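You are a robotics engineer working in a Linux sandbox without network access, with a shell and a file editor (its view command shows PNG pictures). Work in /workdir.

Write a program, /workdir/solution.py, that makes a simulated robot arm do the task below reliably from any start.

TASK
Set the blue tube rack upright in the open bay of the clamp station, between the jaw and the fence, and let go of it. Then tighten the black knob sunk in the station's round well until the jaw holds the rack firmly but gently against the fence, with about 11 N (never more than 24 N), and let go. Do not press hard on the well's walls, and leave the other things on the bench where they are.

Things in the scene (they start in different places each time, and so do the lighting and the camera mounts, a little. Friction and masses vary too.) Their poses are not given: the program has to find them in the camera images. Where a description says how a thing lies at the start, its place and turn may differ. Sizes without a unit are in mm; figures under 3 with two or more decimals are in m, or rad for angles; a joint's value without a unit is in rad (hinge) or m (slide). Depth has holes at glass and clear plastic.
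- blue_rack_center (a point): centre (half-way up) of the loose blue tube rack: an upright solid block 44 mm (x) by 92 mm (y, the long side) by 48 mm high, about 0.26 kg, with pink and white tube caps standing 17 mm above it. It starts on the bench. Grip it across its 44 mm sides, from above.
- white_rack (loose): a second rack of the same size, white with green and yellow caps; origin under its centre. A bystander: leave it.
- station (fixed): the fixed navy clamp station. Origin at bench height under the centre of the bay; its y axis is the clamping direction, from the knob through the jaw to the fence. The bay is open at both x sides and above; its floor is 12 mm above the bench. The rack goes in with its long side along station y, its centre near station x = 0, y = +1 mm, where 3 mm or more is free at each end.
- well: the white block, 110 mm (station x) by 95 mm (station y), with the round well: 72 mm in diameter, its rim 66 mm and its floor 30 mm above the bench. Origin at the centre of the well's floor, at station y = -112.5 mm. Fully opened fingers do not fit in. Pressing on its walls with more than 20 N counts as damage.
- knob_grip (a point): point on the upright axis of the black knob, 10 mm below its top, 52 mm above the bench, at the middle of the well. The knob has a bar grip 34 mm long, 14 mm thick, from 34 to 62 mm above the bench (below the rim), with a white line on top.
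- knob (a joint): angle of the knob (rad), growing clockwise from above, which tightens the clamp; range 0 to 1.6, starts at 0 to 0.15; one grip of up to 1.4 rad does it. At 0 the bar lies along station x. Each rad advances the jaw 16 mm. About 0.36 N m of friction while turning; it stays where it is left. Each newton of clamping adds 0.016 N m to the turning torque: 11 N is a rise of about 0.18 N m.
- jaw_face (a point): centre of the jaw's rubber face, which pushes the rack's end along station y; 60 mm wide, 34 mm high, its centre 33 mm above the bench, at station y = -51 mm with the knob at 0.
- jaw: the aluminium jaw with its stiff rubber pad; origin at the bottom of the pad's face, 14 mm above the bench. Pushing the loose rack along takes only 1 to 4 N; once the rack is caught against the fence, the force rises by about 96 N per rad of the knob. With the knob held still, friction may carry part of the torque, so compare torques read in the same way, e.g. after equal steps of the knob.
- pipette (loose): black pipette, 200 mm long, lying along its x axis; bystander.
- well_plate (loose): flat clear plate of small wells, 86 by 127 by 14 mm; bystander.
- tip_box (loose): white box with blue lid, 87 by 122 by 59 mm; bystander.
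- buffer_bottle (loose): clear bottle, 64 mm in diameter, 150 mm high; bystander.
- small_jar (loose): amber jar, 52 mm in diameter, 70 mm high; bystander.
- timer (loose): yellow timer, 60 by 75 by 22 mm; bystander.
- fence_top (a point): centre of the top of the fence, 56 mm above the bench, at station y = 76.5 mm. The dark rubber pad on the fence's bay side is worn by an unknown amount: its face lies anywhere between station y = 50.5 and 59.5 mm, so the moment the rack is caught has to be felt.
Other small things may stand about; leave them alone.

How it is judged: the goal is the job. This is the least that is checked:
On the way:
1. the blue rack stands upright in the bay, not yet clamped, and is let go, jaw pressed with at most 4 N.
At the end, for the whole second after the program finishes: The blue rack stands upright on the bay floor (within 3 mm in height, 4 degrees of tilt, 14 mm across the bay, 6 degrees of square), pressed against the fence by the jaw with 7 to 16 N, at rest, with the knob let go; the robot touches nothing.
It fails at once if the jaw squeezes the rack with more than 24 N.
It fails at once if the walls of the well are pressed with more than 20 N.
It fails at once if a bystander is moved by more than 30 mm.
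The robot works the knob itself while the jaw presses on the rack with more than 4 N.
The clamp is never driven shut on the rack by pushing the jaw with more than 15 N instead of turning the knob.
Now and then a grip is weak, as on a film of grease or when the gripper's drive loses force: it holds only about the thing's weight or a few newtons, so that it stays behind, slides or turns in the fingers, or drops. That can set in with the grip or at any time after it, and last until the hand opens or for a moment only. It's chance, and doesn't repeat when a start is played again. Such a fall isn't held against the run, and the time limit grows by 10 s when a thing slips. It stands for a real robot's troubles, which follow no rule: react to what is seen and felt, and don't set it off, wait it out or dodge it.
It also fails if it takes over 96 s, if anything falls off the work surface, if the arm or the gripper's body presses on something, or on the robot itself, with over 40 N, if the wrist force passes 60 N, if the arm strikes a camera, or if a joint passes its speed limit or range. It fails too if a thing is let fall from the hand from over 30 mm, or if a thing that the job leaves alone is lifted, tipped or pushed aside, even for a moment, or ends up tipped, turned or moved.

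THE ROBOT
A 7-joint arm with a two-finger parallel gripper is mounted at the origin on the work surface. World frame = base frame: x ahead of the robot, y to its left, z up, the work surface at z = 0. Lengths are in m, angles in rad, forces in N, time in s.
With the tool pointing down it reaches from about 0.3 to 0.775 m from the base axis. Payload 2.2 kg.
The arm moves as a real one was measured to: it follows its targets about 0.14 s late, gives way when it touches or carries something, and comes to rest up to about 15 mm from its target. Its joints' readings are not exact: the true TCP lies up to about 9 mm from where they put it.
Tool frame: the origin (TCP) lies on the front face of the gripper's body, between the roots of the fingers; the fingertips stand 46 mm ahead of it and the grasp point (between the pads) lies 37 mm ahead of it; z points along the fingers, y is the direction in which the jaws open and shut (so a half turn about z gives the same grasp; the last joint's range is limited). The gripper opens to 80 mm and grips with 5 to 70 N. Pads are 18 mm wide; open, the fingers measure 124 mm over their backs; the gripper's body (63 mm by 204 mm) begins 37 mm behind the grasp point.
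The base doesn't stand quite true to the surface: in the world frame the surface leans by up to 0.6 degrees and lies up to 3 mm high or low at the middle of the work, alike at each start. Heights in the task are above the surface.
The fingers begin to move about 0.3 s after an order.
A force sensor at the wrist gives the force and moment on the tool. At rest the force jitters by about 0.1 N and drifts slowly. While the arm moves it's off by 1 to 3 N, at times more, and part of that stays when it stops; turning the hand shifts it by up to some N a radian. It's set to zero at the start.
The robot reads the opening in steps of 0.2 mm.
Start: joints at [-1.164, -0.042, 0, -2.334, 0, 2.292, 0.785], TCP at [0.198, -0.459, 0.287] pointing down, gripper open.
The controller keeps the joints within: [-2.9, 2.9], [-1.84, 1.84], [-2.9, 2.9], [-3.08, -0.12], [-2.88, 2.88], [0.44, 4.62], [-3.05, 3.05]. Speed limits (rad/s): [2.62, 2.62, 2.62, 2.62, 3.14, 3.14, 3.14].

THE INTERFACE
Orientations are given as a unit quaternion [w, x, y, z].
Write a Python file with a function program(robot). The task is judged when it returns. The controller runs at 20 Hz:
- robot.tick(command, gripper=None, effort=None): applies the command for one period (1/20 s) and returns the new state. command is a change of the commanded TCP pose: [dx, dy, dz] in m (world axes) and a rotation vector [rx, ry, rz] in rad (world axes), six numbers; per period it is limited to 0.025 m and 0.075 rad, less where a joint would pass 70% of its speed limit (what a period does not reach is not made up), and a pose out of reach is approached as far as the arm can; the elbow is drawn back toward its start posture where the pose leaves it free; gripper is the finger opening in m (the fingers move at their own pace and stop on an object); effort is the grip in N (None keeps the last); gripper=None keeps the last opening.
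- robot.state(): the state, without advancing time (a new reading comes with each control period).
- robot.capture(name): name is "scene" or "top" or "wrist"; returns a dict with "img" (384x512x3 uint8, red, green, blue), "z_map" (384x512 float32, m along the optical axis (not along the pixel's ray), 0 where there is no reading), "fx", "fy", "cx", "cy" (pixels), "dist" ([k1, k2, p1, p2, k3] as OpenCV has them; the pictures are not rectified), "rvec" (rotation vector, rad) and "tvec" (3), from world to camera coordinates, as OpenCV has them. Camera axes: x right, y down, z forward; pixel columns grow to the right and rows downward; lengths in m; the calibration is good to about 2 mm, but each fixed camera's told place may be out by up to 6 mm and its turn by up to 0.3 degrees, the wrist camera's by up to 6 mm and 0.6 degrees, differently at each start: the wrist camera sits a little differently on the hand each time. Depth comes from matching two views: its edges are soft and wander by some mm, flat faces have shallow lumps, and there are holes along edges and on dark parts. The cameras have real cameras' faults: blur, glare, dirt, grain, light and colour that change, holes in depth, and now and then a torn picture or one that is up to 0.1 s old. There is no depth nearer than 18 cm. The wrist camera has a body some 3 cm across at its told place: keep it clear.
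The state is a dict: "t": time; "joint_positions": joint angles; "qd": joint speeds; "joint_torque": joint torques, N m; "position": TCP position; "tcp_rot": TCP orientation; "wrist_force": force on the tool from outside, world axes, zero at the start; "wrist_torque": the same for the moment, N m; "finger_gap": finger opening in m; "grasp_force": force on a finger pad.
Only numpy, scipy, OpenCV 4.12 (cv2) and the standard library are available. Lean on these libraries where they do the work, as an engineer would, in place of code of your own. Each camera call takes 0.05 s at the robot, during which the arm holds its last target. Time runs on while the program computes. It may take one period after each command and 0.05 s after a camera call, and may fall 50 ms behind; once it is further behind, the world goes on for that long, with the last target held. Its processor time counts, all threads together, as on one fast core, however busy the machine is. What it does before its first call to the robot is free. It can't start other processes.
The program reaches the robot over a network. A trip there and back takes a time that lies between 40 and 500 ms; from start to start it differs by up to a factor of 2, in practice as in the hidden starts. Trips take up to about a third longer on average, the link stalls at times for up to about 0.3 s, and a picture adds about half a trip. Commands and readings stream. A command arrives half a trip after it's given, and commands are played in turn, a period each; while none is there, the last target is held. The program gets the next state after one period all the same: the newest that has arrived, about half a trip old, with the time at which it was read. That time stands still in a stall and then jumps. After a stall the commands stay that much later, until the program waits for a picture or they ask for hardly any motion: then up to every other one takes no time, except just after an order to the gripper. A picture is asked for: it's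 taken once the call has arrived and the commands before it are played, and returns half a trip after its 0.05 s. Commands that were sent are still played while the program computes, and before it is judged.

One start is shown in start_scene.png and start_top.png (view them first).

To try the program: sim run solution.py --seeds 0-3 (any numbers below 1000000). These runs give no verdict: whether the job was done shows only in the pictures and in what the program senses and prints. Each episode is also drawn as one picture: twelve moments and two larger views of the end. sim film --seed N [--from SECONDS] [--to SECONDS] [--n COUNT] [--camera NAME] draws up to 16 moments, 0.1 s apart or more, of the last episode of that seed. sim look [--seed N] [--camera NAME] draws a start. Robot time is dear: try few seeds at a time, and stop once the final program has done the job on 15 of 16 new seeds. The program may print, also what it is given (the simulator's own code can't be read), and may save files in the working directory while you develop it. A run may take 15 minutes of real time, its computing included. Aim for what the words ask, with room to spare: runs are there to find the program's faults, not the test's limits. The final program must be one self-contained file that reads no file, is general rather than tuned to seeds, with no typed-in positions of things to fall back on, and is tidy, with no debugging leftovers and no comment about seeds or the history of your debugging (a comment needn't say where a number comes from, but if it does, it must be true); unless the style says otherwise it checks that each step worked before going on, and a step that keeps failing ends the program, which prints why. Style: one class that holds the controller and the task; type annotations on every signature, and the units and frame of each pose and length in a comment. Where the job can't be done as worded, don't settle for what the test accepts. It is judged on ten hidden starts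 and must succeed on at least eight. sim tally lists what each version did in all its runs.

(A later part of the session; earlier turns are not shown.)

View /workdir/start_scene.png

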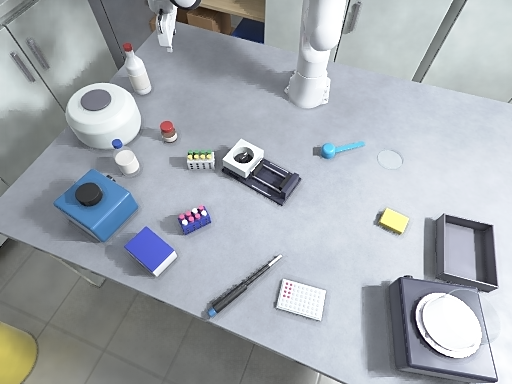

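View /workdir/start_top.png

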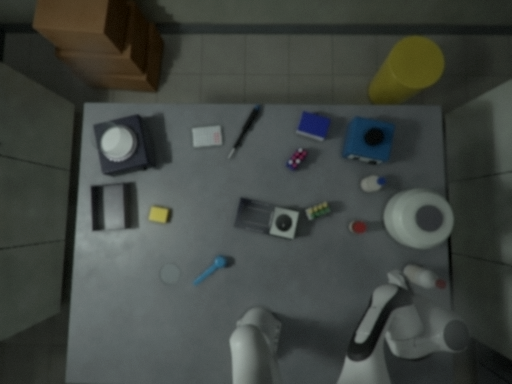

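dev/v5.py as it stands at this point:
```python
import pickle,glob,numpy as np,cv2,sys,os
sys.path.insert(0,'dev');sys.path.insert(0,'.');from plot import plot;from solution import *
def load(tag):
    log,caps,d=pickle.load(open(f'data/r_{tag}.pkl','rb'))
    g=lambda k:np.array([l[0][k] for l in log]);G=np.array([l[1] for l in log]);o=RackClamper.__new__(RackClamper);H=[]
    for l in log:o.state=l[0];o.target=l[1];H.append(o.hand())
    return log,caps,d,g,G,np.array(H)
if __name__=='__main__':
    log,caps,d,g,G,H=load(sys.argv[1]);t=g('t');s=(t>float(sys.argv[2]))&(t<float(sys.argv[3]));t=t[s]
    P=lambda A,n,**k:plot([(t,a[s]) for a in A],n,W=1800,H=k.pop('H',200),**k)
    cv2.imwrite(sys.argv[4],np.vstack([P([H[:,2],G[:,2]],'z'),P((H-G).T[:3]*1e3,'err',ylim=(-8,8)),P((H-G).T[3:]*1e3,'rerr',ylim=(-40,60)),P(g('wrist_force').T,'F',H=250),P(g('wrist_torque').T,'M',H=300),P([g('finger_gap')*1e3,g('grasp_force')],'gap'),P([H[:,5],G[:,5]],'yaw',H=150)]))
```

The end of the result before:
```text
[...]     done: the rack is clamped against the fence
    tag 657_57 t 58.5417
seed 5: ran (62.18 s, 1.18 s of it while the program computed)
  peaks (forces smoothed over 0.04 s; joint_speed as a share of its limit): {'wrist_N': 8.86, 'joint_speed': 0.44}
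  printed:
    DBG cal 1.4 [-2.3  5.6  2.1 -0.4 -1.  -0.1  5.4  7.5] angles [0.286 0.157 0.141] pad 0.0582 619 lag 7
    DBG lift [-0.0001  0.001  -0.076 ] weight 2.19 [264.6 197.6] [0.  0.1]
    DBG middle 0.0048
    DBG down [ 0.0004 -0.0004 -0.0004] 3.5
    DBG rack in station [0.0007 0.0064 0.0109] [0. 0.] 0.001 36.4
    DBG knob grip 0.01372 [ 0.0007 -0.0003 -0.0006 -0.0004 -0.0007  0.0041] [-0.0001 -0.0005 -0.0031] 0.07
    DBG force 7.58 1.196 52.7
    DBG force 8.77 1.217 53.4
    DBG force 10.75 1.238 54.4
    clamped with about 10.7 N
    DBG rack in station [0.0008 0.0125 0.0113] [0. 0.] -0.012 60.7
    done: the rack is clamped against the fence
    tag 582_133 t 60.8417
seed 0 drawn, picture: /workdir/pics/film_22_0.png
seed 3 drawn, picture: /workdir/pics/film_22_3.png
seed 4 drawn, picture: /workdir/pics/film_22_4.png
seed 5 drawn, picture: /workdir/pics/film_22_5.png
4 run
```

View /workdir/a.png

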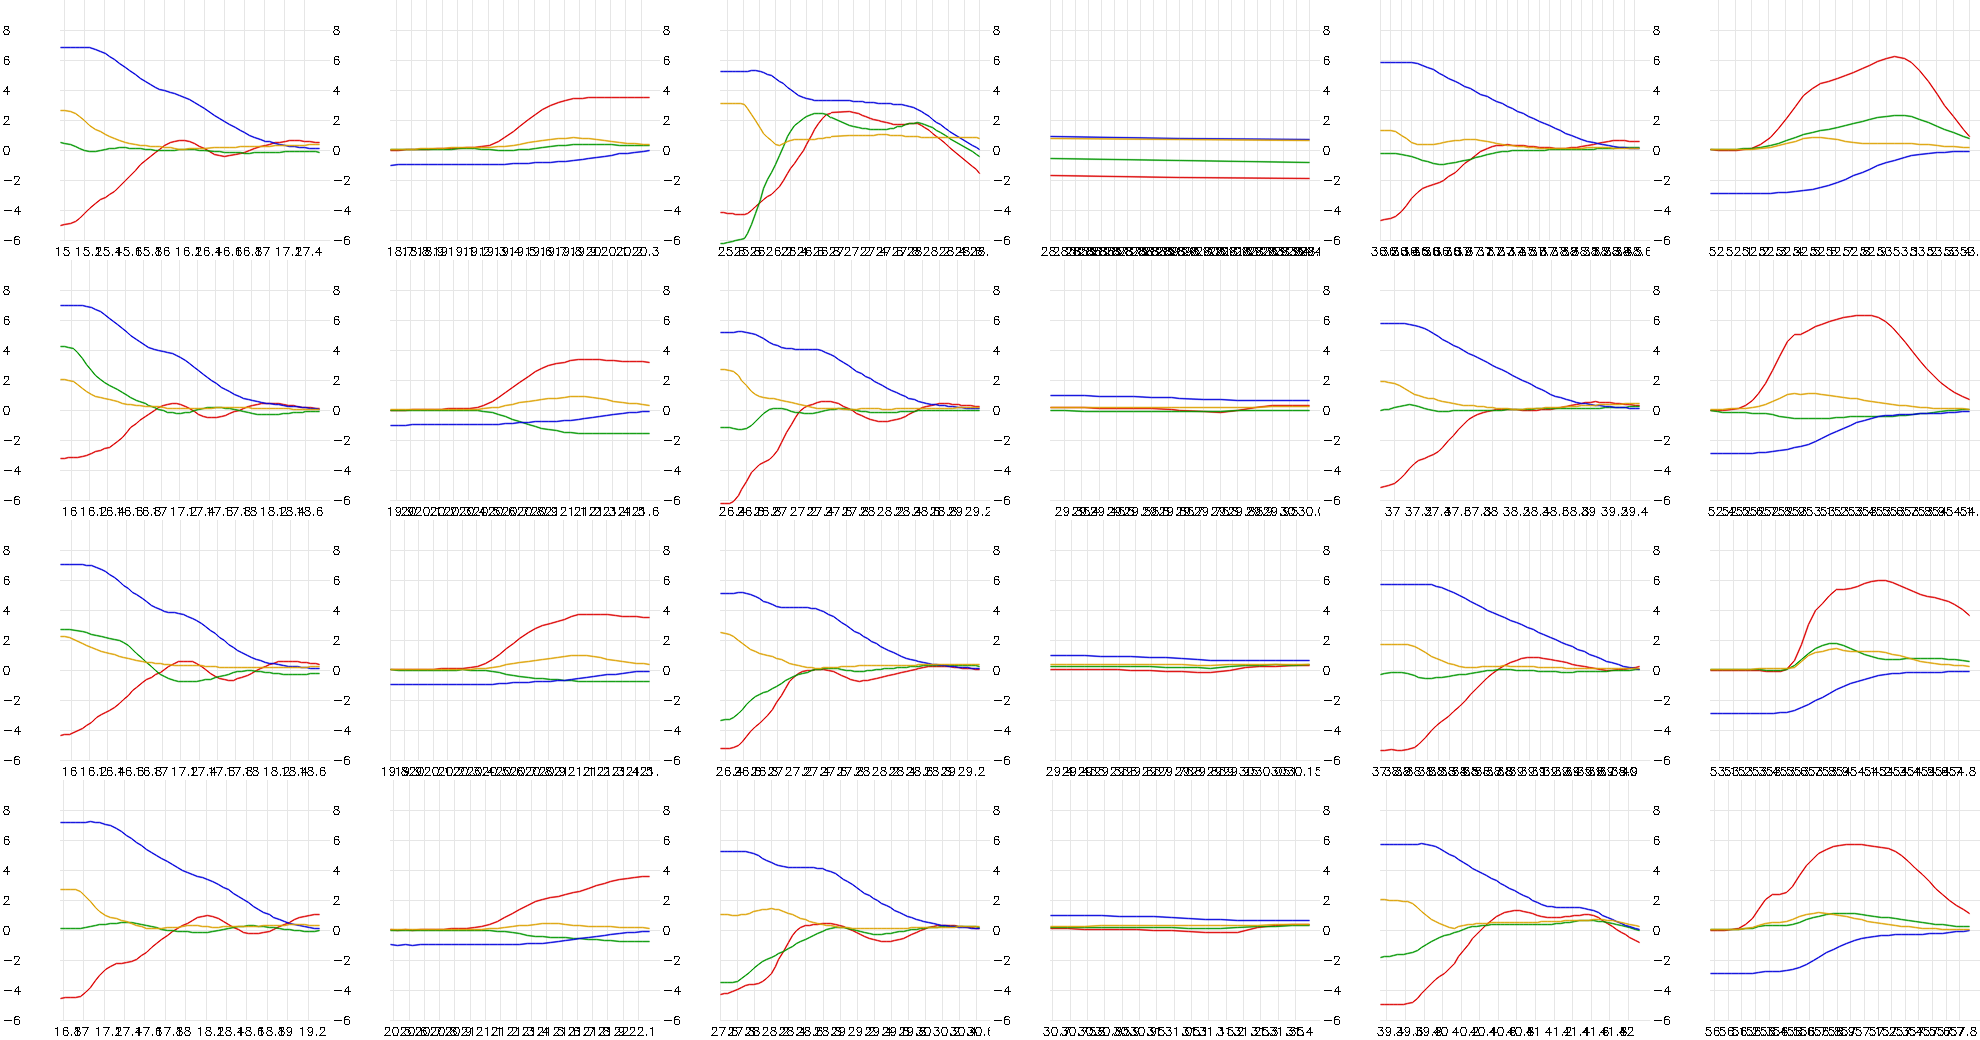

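```bash
cd /workdir; python3 - <<'E'
import sys;sys.path.insert(0,'dev');from v5 import *
np.set_printoptions(precision=1,suppress=True,linewidth=170)
log,caps,d,g,G,H=load('455_101');t=g('t')
p=[l[4] for l in log if l[4] is not None and 25<l[0]['t']<27][0]
for i in np.where((t>24.8)&(t<29))[0][::2]:print(round(t[i],2),log[i][3],(H[i]-p)*1e3,(G[i]-p)*1e3,g('qd')[i]*100)
ims=[]
for tag in('455_101','543_89','657_57','582_133'):
    log,caps,d,g,G,H=load(tag);t=g('t');s=t>t[np.where(g('grasp_force')>60)[0][0]]-3
    print(tag,'stalls',[(round(t[i],1),round(t[i+1]-t[i],2)) for i in range(len(t)-1) if t[i+1]-t[i]>.12])
    ims.append(plot([(t[s],a[s]) for a in g('wrist_force').T]+[(t[s],g('wrist_torque')[s,2]*20)],H=300))
cv2.imwrite('a.png',np.vstack(ims))
E
```

View /workdir/a.png

```text
24.86 None [-14.9  -8.2  75.  -12.    9.6  20.9] [ 1.4 -0.2 68.9  0.   0.   0. ] [ 0.  24.9  0.1 14.2  0.   9.5 -0. ]
24.96 None [-10.7  -7.3  69.6 -13.2  11.   21.2] [ 1.4 -0.2 68.9  0.   0.   0. ] [-0.  22.6  0.3 14.5  0.   5.8 -0. ]
25.05 None [ -7.6  -6.5  65.7 -14.2  13.2  21.6] [ 1.4 -0.2 68.9  0.   0.   0. ] [-0.1 15.5  0.5 10.6  0.1  2.3 -0. ]
25.16 None [ -5.6  -5.9  63.2 -15.   15.2  22.1] [ 1.4 -0.2 68.9  0.   0.   0. ] [ 0.   6.1  0.5  5.   0.  -0.1 -0.1]
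25.26 None [ -4.8  -5.5  62.8 -15.   15.2  22.5] [ 1.4 -0.2 68.9  0.   0.   0. ] [ 0.   0.4  0.4  1.1  0.  -0.1 -0. ]
25.35 None [ -4.5  -5.3  63.  -14.8  14.6  22.8] [ 1.4 -0.2 68.9  0.   0.   0. ] [ 0.   0.1  0.3  0.5 -0.  -0.   0.1]
25.46 None [ -4.4  -5.1  63.1 -14.7  14.3  22.9] [ 1.4 -0.2 68.9  0.   0.   0. ] [0.  0.  0.3 0.2 0.  0.  0.3]
25.55 None [ -4.4  -5.   63.1 -14.7  14.3  23. ] [  3.9   2.   67.3   6.4  -6.3 -10. ] [-0.  -0.   0.3 -0.   0.1  0.   0.2]
25.66 None [ -4.5  -4.8  63.1 -14.7  14.3  23.1] [  5.3   3.1  63.8  10.   -9.8 -15.7] [ 0.  -0.   0.2 -0.   0.  -0.1  0.2]
25.76 None [ -4.5  -4.7  63.1 -14.6  14.3  23.1] [  6.    3.7  59.8  12.1 -11.8 -18.9] [-0.  -0.   0.2 -0.   0.  -0.1  0.2]
25.85 None [ -4.3  -4.4  63.2 -13.3  13.3  20.7] [  7.3   4.8  55.8  15.4 -15.1 -24.2] [ 0.  -0.1  1.2 -0.   5.2  3.9  2.1]
25.95 None [-3.5 -3.2 63.4 -8.9  8.4 14.9] [  8.5   5.7  51.7  18.1 -17.8 -28.4] [-0.   2.3  2.3  0.4  6.2  8.4  2.3]
26.06 None [-2.6 -1.7 62.1 -4.7  3.1  9.8] [  9.1   5.9  47.7  18.6 -17.9 -29.8] [ 0.   7.3  2.1  0.5  4.6 11.2  2. ]
26.15 None [-2.  -0.8 59.3 -2.1  0.2  6. ] [  9.7   5.9  45.5  18.6 -17.3 -30.6] [-0.  11.1  1.8  1.   5.1 13.5  1.6]
26.25 None [-1.3  0.2 55.1  0.8 -2.5  1.4] [ 10.3   5.9  45.   18.7 -17.  -31.4] [ 0.  13.9  1.7  2.4  5.2 14.4  1.3]
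26.36 None [-0.2  1.2 50.2  2.9 -4.3 -2.3] [ 10.6   5.6  44.4  18.  -16.1 -30.7] [-0.  14.8  1.2  3.7  2.8 11.8  1. ]
26.45 None [ 0.5  1.7 46.   3.3 -4.2 -4. ] [ 10.6   5.1  43.9  16.9 -14.7 -29.3] [-0.1 13.8  0.7  4.2  1.3  8.6  0.8]
26.56 None [ 1.4  1.9 42.   3.  -2.6 -5.4] [ 10.5   4.6  43.5  16.2 -14.1 -28.3] [-0.7  9.4  0.6  4.5  0.3  3.3  0.5]
26.66 None [ 2.4  1.9 40.2  2.7 -1.4 -6.2] [ 10.1   4.2  43.   15.8 -14.1 -27. ] [-1.1  4.9  0.4  3.9 -0.   0.1  0. ]
26.75 None [ 3.2  1.8 39.7  2.7 -1.2 -6.9] [  9.5   3.8  42.5  15.2 -13.9 -25.3] [-1.   2.   0.2  2.3 -0.  -0.  -0. ]
26.85 None [ 3.7  1.5 39.6  2.8 -1.5 -7.7] [  8.8   3.4  42.   14.5 -13.5 -23.6] [-0.9  0.2  0.1  0.4 -0.   0.   0. ]
26.92 None [ 3.8  1.3 39.6  2.8 -1.5 -8.2] [  8.1   3.2  41.5  13.9 -13.1 -21.7] [-1.   0.1  0.2  0.1 -0.   0.   0. ]
26.92 None [ 3.8  1.3 39.6  2.8 -1.5 -8.2] [  7.6   2.9  41.   13.4 -12.8 -20.1] [-1.   0.1  0.2  0.1 -0.   0.   0. ]
27.15 None [ 3.7  0.8 39.2  2.8 -0.6 -9.2] [  7.2   2.8  40.5  13.1 -12.7 -19.2] [-0.6  0.8  0.4  0.1  0.  -0.   0. ]
27.26 None [ 3.5  0.7 38.7  2.7  0.4 -9.4] [  6.4   2.6  40.   12.3 -12.7 -16.4] [-0.5  1.   0.4 -0.1 -0.   0.  -0.1]
27.35 None [ 3.3  0.7 38.3  2.6  1.4 -9.4] [  5.8   2.4  39.5  11.7 -13.1 -14. ] [-0.4  1.   0.5 -0.   0.1  0.1 -0. ]
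27.45 None [ 3.1  0.7 37.8  2.4  2.4 -9.4] [  5.3   2.3  38.5  11.2 -13.7 -12.2] [-0.4  1.   0.4 -0.1 -0.1  0.1  0. ]
27.55 None [ 3.   0.7 37.3  2.3  3.1 -9.3] [  4.8   2.1  35.6  10.7 -14.4 -10.2] [-0.4  1.   0.5 -0.1 -0.   0.6  0. ]
27.66 None [ 2.8  0.8 36.8  2.3  3.4 -9. ] [  4.2   1.9  31.6  10.2 -15.2  -8.1] [-0.1  1.1  0.4  0.1 -0.   1.1  0. ]
27.76 None [ 2.8  0.9 36.4  2.4  3.3 -8.8] [  3.7   1.7  27.6   9.6 -16.   -6.1] [-0.1  1.4  0.4 -0.   0.   1.7 -0.1]
27.85 None [ 2.8  1.  35.7  2.5  2.6 -8.5] [  3.2   1.5  23.6   9.1 -16.6  -4.3] [-0.2  2.9  0.4 -0.1 -0.   4.2  0. ]
27.95 None [ 2.9  1.2 34.1  2.7  1.3 -8.4] [  2.6   1.2  19.6   8.5 -16.9  -2.4] [-0.2  6.3  0.5 -0.   0.   7.7  0. ]
28.06 None [ 2.7  1.2 30.7  2.7  0.1 -8.2] [  2.    0.9  15.6   7.9 -16.8  -0.6] [-0.2  9.7  0.5 -0.3 -0.  10.7  0. ]
28.16 None [ 2.2  1.1 26.5  2.4 -0.4 -8.1] [  1.5   0.6  11.6   7.3 -16.6   1.2] [-0.2 11.3  0.5 -0.4 -0.  11.9  0. ]
28.25 None [ 1.7  1.  22.4  2.  -0.5 -8. ] [  1.2   0.4   7.6   6.9 -16.6   2.9] [-0.3 11.7  0.4 -0.2  0.  11.8 -0.1]
28.36 None [ 1.1  0.8 17.5  1.6 -0.3 -8. ] [  1.    0.3   4.4   6.5 -16.5   4.7] [-0.2 11.2  0.4  0.  -0.  11.   0. ]
28.42 None [ 0.7  0.7 15.   1.3 -0.2 -8. ] [  0.9   0.1   2.    6.3 -16.5   6.5] [-0.3 10.8  0.3 -0.1  0.1 10.4  0. ]
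28.42 None [ 0.7  0.7 15.   1.3 -0.2 -8. ] [  0.8   0.   -0.1   6.1 -16.4   8.1] [-0.3 10.8  0.3 -0.1  0.1 10.4  0. ]
28.42 None [ 0.7  0.7 15.   1.3 -0.2 -8. ] [  0.8  -0.1  -1.7   5.9 -16.4   8.9] [-0.3 10.8  0.3 -0.1  0.1 10.4  0. ]
28.75 None [-1.3  0.1  2.2  0.2  0.4 -8. ] [  1.   -0.1  -2.4   5.9 -16.5  10.6] [-0.4  8.1  0.4  0.1 -0.   7.6 -0.4]
28.85 None [-1.8 -0.1 -0.5 -0.   0.8 -7.3] [  1.5  -0.   -2.9   5.9 -16.7  12.8] [-0.4  5.9  0.4 -0.  -0.   5.9 -1. ]
28.95 None [-2.1 -0.2 -2.5 -0.1  0.7 -6.3] [  2.    0.   -4.1   6.  -17.   14.1] [-0.8  2.3 -0.1  0.2  0.1  4.8 -1.7]
455_101 stalls [(np.float64(3.9), np.float64(0.36)), (np.float64(5.4), np.float64(0.31)), (np.float64(9.4), np.float64(0.36)), (np.float64(11.9), np.float64(0.36)), (np.float64(18.4), np.float64(0.25)), (np.float64(20.6), np.float64(0.4)), (np.float64(24.1), np.float64(0.24)), (np.float64(26.9), np.float64(0.23)), (np.float64(28.4), np.float64(0.28)), (np.float64(30.2), np.float64(0.21)), (np.float64(31.8), np.float64(0.19)), (np.float64(33.8), np.float64(0.5)), (np.float64(43.9), np.float64(0.13)), (np.float64(50.7), np.float64(0.17))]
543_89 stalls [(np.float64(4.1), np.float64(0.38)), (np.float64(6.3), np.float64(0.32)), (np.float64(10.5), np.float64(0.39)), (np.float64(13.4), np.float64(0.47)), (np.float64(19.6), np.float64(0.24)), (np.float64(21.9), np.float64(0.44)), (np.float64(34.6), np.float64(0.39))]
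657_57 stalls [(np.float64(4.0), np.float64(0.25)), (np.float64(5.1), np.float64(0.51)), (np.float64(7.0), np.float64(0.3)), (np.float64(11.6), np.float64(0.31)), (np.float64(13.5), np.float64(0.35)), (np.float64(16.0), np.float64(0.14)), (np.float64(19.6), np.float64(0.23)), (np.float64(21.8), np.float64(0.39)), (np.float64(35.5), np.float64(0.34)), (np.float64(37.3), np.float64(0.22)), (np.float64(40.2), np.float64(0.14))]
582_133 stalls [(np.float64(5.1), np.float64(0.38)), (np.float64(7.4), np.float64(0.31)), (np.float64(12.3), np.float64(0.33)), (np.float64(14.5), np.float64(0.36)), (np.float64(15.3), np.float64(0.15)), (np.float64(20.2), np.float64(0.26)), (np.float64(22.4), np.float64(0.42)), (np.float64(33.9), np.float64(0.15)), (np.float64(36.1), np.float64(0.43)), (np.float64(37.2), np.float64(0.23)), (np.float64(54.0), np.float64(0.27)), (np.float64(54.8), np.float64(0.18))]
```

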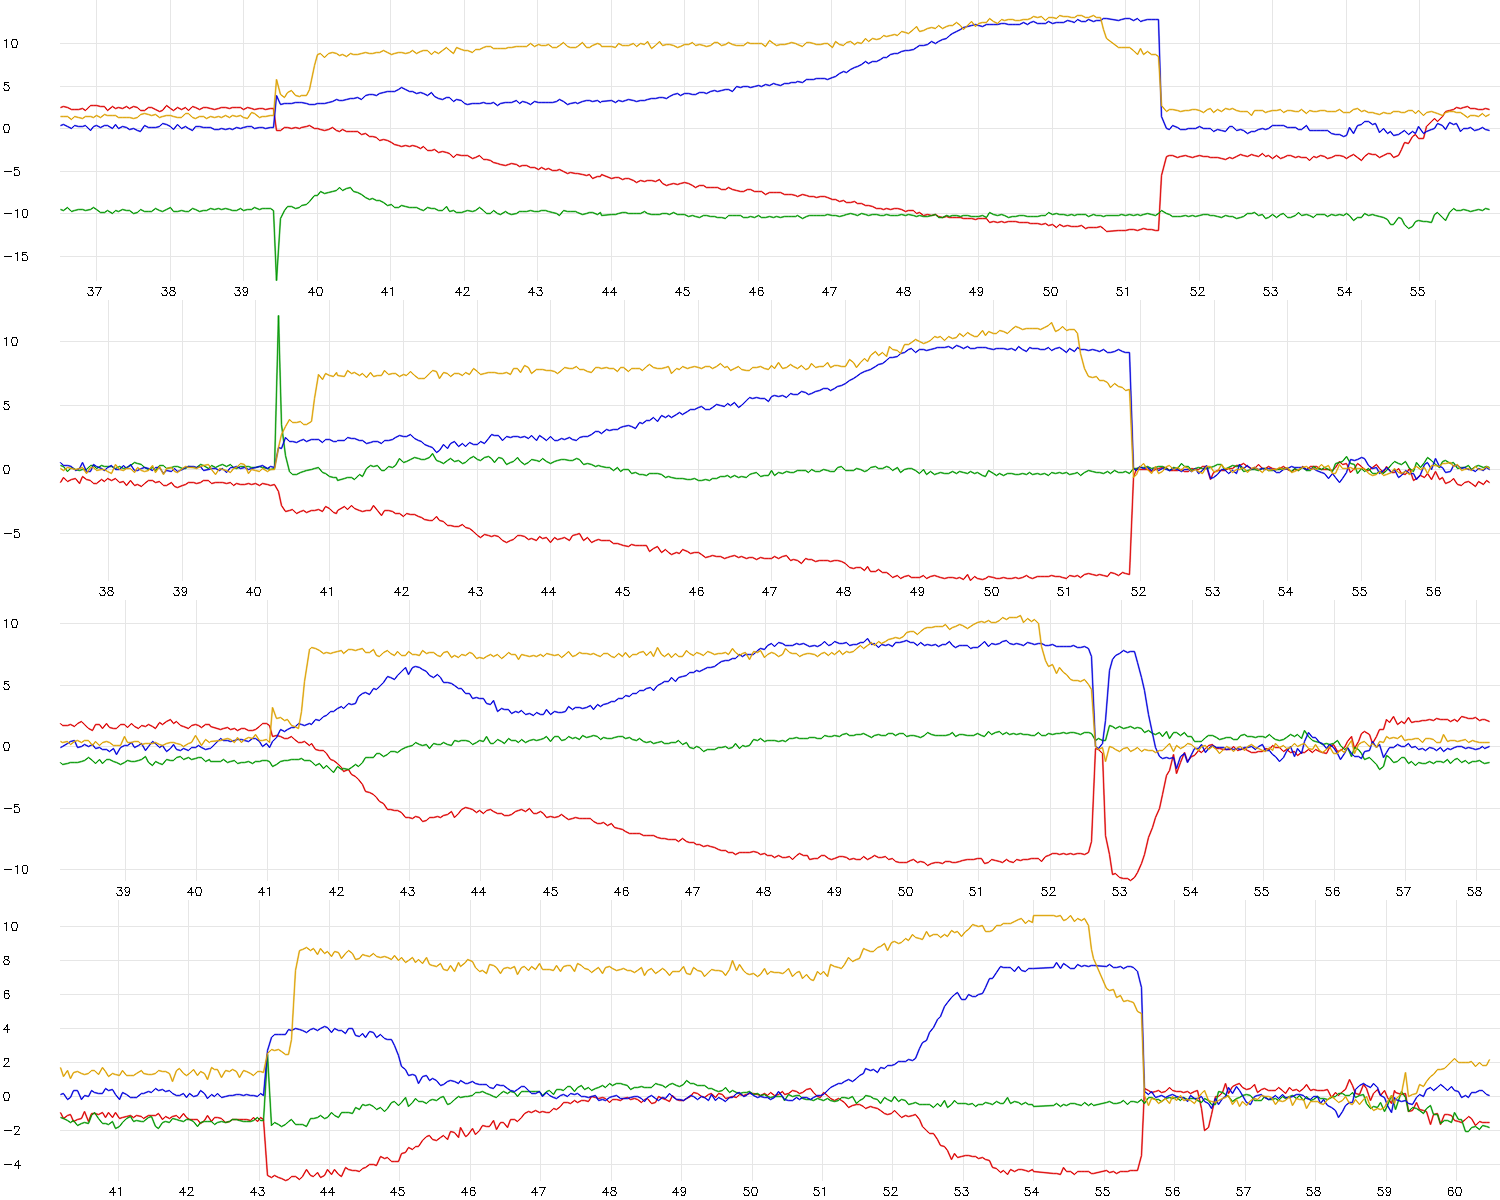

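```bash
cd /workdir; python3 - <<'E'
import sys;sys.path.insert(0,'dev');from v5 import *
np.set_printoptions(precision=1,suppress=True,linewidth=170)
log,caps,d,g,G,H=load('657_57');t=g('t')
k=RackClamper.offset(d['station'],[0,KNOB_Y,0])
for i in np.r_[np.where((t>40.3)&(t<52.4))[0][::12],np.where((t>52.4)&(t<54.3))[0]]:print(round(t[i],2),RackClamper.local(H[i,:3],k)*1e3,(H[i,3:5]-k[3:5])*1e3,RackClamper.local(G[i,:3],k)*1e3,g('wrist_force')[i],g('wrist_torque')[i]*10,round(g('finger_gap')[i]*1e3,1),round(g('grasp_force')[i],1))
E
sim film --seed 4 --from 51.5 --to 54.5 --n 4 --camera wrist
```

```text
40.33 [ 0.5  0.1 89. ] [-0.3  0.1] [ 6.8  0.8 88.1] [ 1.4 -1.2  0.6] [-0.2  0.2  0.2] 27.9 0.2
40.92 [ 0.6  0.1 89. ] [-0.2  0.1] [ 6.8  0.8 88.1] [ 1.8 -1.1  0. ] [-0.6 -0.4  0.3] 25.2 0.0
41.52 [ 0.6  0.2 89. ] [-0.4 -0.1] [ 6.8  0.8 88.1] [ 0.4 -1.1  1.7] [-0.2  2.7  2.7] 13.7 70.0
42.13 [ 0.6  0.1 89. ] [-0.5 -0.1] [ 6.8  0.8 88.1] [-1.9 -1.8  3.5] [-1.3  7.4  3.9] 13.7 70.0
42.73 [ 0.7 -0.1 89. ] [-0.7 -0.1] [ 6.8  0.8 88.1] [-5.1 -0.4  5.6] [ 1.2 13.9  3.8] 13.7 70.0
43.33 [ 0.6 -0.2 89. ] [-2.5  0.6] [ 6.8  0.8 88.1] [-5.7  0.2  5.6] [ 2.9 14.3  3.8] 13.7 70.0
43.93 [ 0.5 -0.2 89. ] [-6.4  1.5] [ 6.8  0.8 88.1] [-5.4  0.3  4. ] [ 3.7 12.6  3.6] 13.7 70.0
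44.52 [ 0.4 -0.4 89.1] [-6.4  2.1] [ 6.8  0.8 88.1] [-5.2  0.3  2.7] [ 3.8 11.9  3.5] 13.7 70.0
45.13 [ 0.3 -0.5 89.1] [-6.5  2.8] [ 6.8  0.8 88.1] [-5.5  0.5  2.8] [ 3.6 12.3  3.6] 13.7 70.0
45.72 [ 0.2 -0.7 89. ] [-6.5  3.5] [ 6.8  0.8 88.1] [-6.1  0.8  3.5] [ 3.7 12.6  3.8] 13.7 70.0
46.32 [ 0.1 -0.7 89. ] [-6.5  4. ] [ 6.8  0.8 88.1] [-7.2  0.3  4.7] [ 2.6 14.5  3.7] 13.7 70.0
46.93 [ 0.1 -0.7 89. ] [-6.5  4.3] [ 6.8  0.8 88.1] [-7.7 -0.   6. ] [ 1.5 16.1  3.8] 13.7 70.0
47.53 [ 0.  -0.7 89. ] [-6.4  4.6] [ 6.8  0.8 88.1] [-8.6 -0.1  7.2] [ 1.4 17.2  4. ] 13.7 70.0
48.13 [-0.  -0.8 88.9] [-6.4  4.9] [ 6.8  0.8 88.1] [-9.   0.5  8.1] [ 2.1 18.4  3.8] 13.7 70.0
48.73 [-0.1 -0.8 88.9] [-6.3  5.2] [ 6.8  0.8 88.1] [-9.   0.7  8.1] [ 2.7 18.4  3.7] 13.7 70.0
49.33 [-0.1 -0.8 88.9] [-6.3  5.4] [ 6.8  0.8 88.1] [-9.1  1.   8.5] [ 2.8 18.6  4.1] 13.7 70.0
49.93 [-0.1 -0.9 88.9] [-5.1  5.6] [ 6.8  0.8 88.1] [-9.4  1.1  8.5] [ 2.4 18.6  4.5] 13.7 70.1
50.53 [-0.2 -1.  88.9] [-3.2  5.6] [ 6.8  0.8 88.1] [-9.3  0.9  8.3] [ 1.7 18.8  4.9] 13.7 70.1
51.13 [-0.2 -1.  88.9] [-2.2  5.6] [ 6.8  0.8 88.1] [-9.4  1.2  8.1] [ 1.6 19.   5.1] 13.7 70.1
51.73 [-0.2 -1.  89. ] [-2.5  5.8] [ 6.8  0.8 88.1] [-9.   0.9  8.4] [ 1.6 18.7  5.1] 13.7 70.1
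52.33 [-0.2 -1.  89. ] [-1.7  5.8] [ 6.8  0.8 88.1] [-8.7  1.2  8.2] [ 1.4 17.5  2.7] 13.7 70.0
52.42 [-0.2 -1.  89. ] [-1.6  5.8] [ 6.8  0.8 88.1] [-8.7  1.   8. ] [ 1.3 17.5  2.6] 13.7 70.0
52.48 [-0.2 -1.  89. ] [-1.5  5.8] [ 6.8  0.8 88.1] [-8.7  1.1  8.2] [ 1.2 17.5  2.7] 13.7 70.0
52.53 [-0.2 -1.  89. ] [-1.5  5.8] [ 6.8  0.8 88.1] [-8.6  1.1  8. ] [ 1.5 17.6  2.5] 13.7 70.0
52.58 [-0.2 -1.  89. ] [-1.5  5.8] [ 6.8  0.8 88.1] [-7.7  1.1  7.3] [ 1.  15.1  2.3] 14.0 26.2
52.63 [ 0.1 -0.9 89. ] [-1.4  4.4] [ 6.8  0.8 88.1] [-0.2  0.5 -0. ] [-0.1 -0.6  0. ] 17.2 0.0
52.68 [ 0.3 -0.6 89. ] [-1.1  2.9] [ 6.8  0.8 88.1] [-0.2  0.7 -0.1] [-0.2 -0.3 -0.1] 21.3 0.0
52.73 [ 0.4 -0.3 89. ] [-0.8  2. ] [ 6.8  0.8 88.1] [-0.6  0.5  0.3] [-0.4  0.6 -0. ] 25.5 0.2
52.78 [ 0.4 -0.4 88.8] [-0.9  2.2] [ 6.8  0.8 88.1] [-7.2  0.5  2.1] [-0.8 13.  -0.6] 27.2 3.4
52.83 [ 0.1 -0.5 88.6] [-0.7  2.8] [ 6.8  0.8 88.1] [-8.7  1.7  6.2] [ 1.6 14.5  0. ] 27.7 5.1
52.88 [ 0.1 -0.5 88.6] [-0.6  2.9] [ 6.8  0.8 88.1] [-10.4   1.7   7.1] [ 1.6 16.9 -0. ] 27.7 5.9
52.92 [ 0.1 -0.5 88.5] [-0.5  3.1] [ 6.8  0.8 88.1] [-10.3   1.5   7.4] [ 1.1 16.8 -0.1] 27.9 6.0
52.98 [ 0.1 -0.5 88.5] [-0.5  3.1] [ 6.8  0.8 88.1] [-10.6   1.6   7.5] [ 1.4 16.9 -0.2] 27.9 6.1
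53.03 [ 0.1 -0.5 88.5] [-0.6  3.2] [ 6.8  0.8 88.6] [-10.7   1.5   7.8] [ 1.1 17.  -0.1] 27.9 6.1
53.08 [ 0.1 -0.5 88.5] [-0.6  3.2] [ 6.8  0.8 89.6] [-10.7   1.5   7.7] [ 1.2 17.2 -0.1] 27.9 6.2
53.12 [ 0.1 -0.5 88.5] [-0.6  3.2] [ 6.8  0.8 91.1] [-10.8   1.6   7.7] [ 1.4 17.2 -0.2] 27.9 6.2
53.18 [ 0.1 -0.5 88.5] [-0.7  3.2] [ 6.8  0.8 93.1] [-10.6   1.5   7.7] [ 1.3 17.2 -0.1] 27.9 6.1
53.23 [ 0.  -0.5 88.6] [-0.6  3.3] [ 6.8  0.8 95.6] [-10.2   1.6   6.8] [ 1.2 16.6 -0. ] 27.9 5.7
53.28 [ 0.  -0.5 88.7] [-0.6  3.4] [ 6.9  0.8 98.1] [-9.4  1.5  5.6] [ 1.  15.4 -0.2] 27.9 5.1
53.32 [ 0.  -0.5 88.7] [-0.6  3.5] [  6.9   0.8 100.6] [-8.8  1.2  4.6] [ 1.  14.6 -0.1] 27.9 4.6
53.38 [-0.  -0.5 88.9] [-0.6  3.8] [  6.9   0.8 103.1] [-7.4  1.3  2.6] [ 0.7 13.  -0.2] 27.9 3.7
53.43 [-0.  -0.5 89. ] [-0.5  4. ] [  6.9   0.8 105.6] [-6.6  1.1  1.1] [ 0.6 11.8 -0.2] 27.9 3.0
53.48 [-0.  -0.5 89.1] [-0.5  4.2] [  6.9   0.8 108.1] [-5.7  0.9 -0.1] [ 0.2 10.4 -0.2] 27.9 2.3
53.53 [-0.  -0.5 89.3] [-0.5  4.3] [  6.9   0.8 110.6] [-5.1  1.1 -0.8] [ 0.7  9.  -0.1] 27.9 1.7
53.58 [ 0.1 -0.5 89.7] [-0.4  3.7] [  7.    0.8 113.1] [-3.9  0.9 -0.9] [ 0.5  7.2 -0.1] 27.9 1.4
53.63 [ 0.7 -0.2 91.1] [-0.5  1.5] [  6.9   0.8 115.6] [-2.3  1.3 -0.8] [ 0.5  4.4 -0. ] 27.9 0.8
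53.68 [ 1.8  0.2 93.2] [-0.6 -2.3] [  6.8   0.8 118. ] [-1.9  0.6 -0.9] [0.4 3.1 0.1] 27.9 0.6
53.73 [ 3.1  0.6 96. ] [-0.8 -6.7] [  6.4   0.6 120.1] [-0.6  1.2 -0.9] [ 0.1  1.4 -0.2] 27.9 0.2
53.78 [ 4.1  0.9 98.9] [-0.7 -8.7] [  5.8   0.4 122. ] [-2.2  1.1 -1.8] [0.6 4.2 0.1] 27.9 0.9
53.83 [  4.5   1.1 101.7] [-0.5 -9.3] [  5.1   0.2 123.5] [-1.3  0.9 -0.8] [ 0.4  1.9 -0.1] 27.9 0.4
53.88 [  5.1   1.3 104.7] [ -0.5 -10.7] [  4.5  -0.1 124.8] [-0.5  1.2 -0.5] [0.1 1.  0. ] 27.9 0.2
53.93 [  5.5   1.3 107.7] [ -0.5 -11.3] [  3.9  -0.3 125.9] [-1.2  0.8 -1.3] [-0.2  2.7  0.1] 27.9 0.8
53.98 [  5.5   1.1 110.2] [ -0.4 -10. ] [  3.3  -0.4 126.8] [-0.8  0.8 -0.6] [-0.2  1.6  0.1] 27.9 0.4
54.03 [  5.6   0.9 112.4] [-0.3 -9.2] [  2.8  -0.5 127.6] [-0.7  0.5 -0.2] [-0.1  1.1 -0. ] 27.9 0.3
54.08 [  5.7   0.7 114.4] [-0.3 -8.9] [  2.4  -0.6 128.2] [-0.3  0.4 -0.1] [-0.1 -0.  -0.1] 27.9 0.0
54.13 [  5.9   0.5 116.2] [-0.3 -9.2] [  1.8  -0.7 128.8] [-0.5  0.4  0.2] [-0.1 -0.1  0. ] 27.9 0.0
54.18 [  6.1   0.4 117.8] [-0.3 -9.3] [  1.2  -0.7 129.2] [-0.1  0.7 -0.5] [-0.1 -0.2  0. ] 27.9 0.0
54.23 [  6.1   0.3 119. ] [-0.4 -9. ] [  0.5  -0.8 129.6] [ 0.1  0.9 -0.1] [-0.2 -0.3 -0.1] 27.9 0.0
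54.28 [  6.1   0.3 119.9] [-0.4 -8.4] [ -0.1  -0.8 129.9] [0.1 0.9 0.1] [-0.1 -0.2 -0. ] 27.9 0.0
picture: /workdir/pics/part_0_4.png
```

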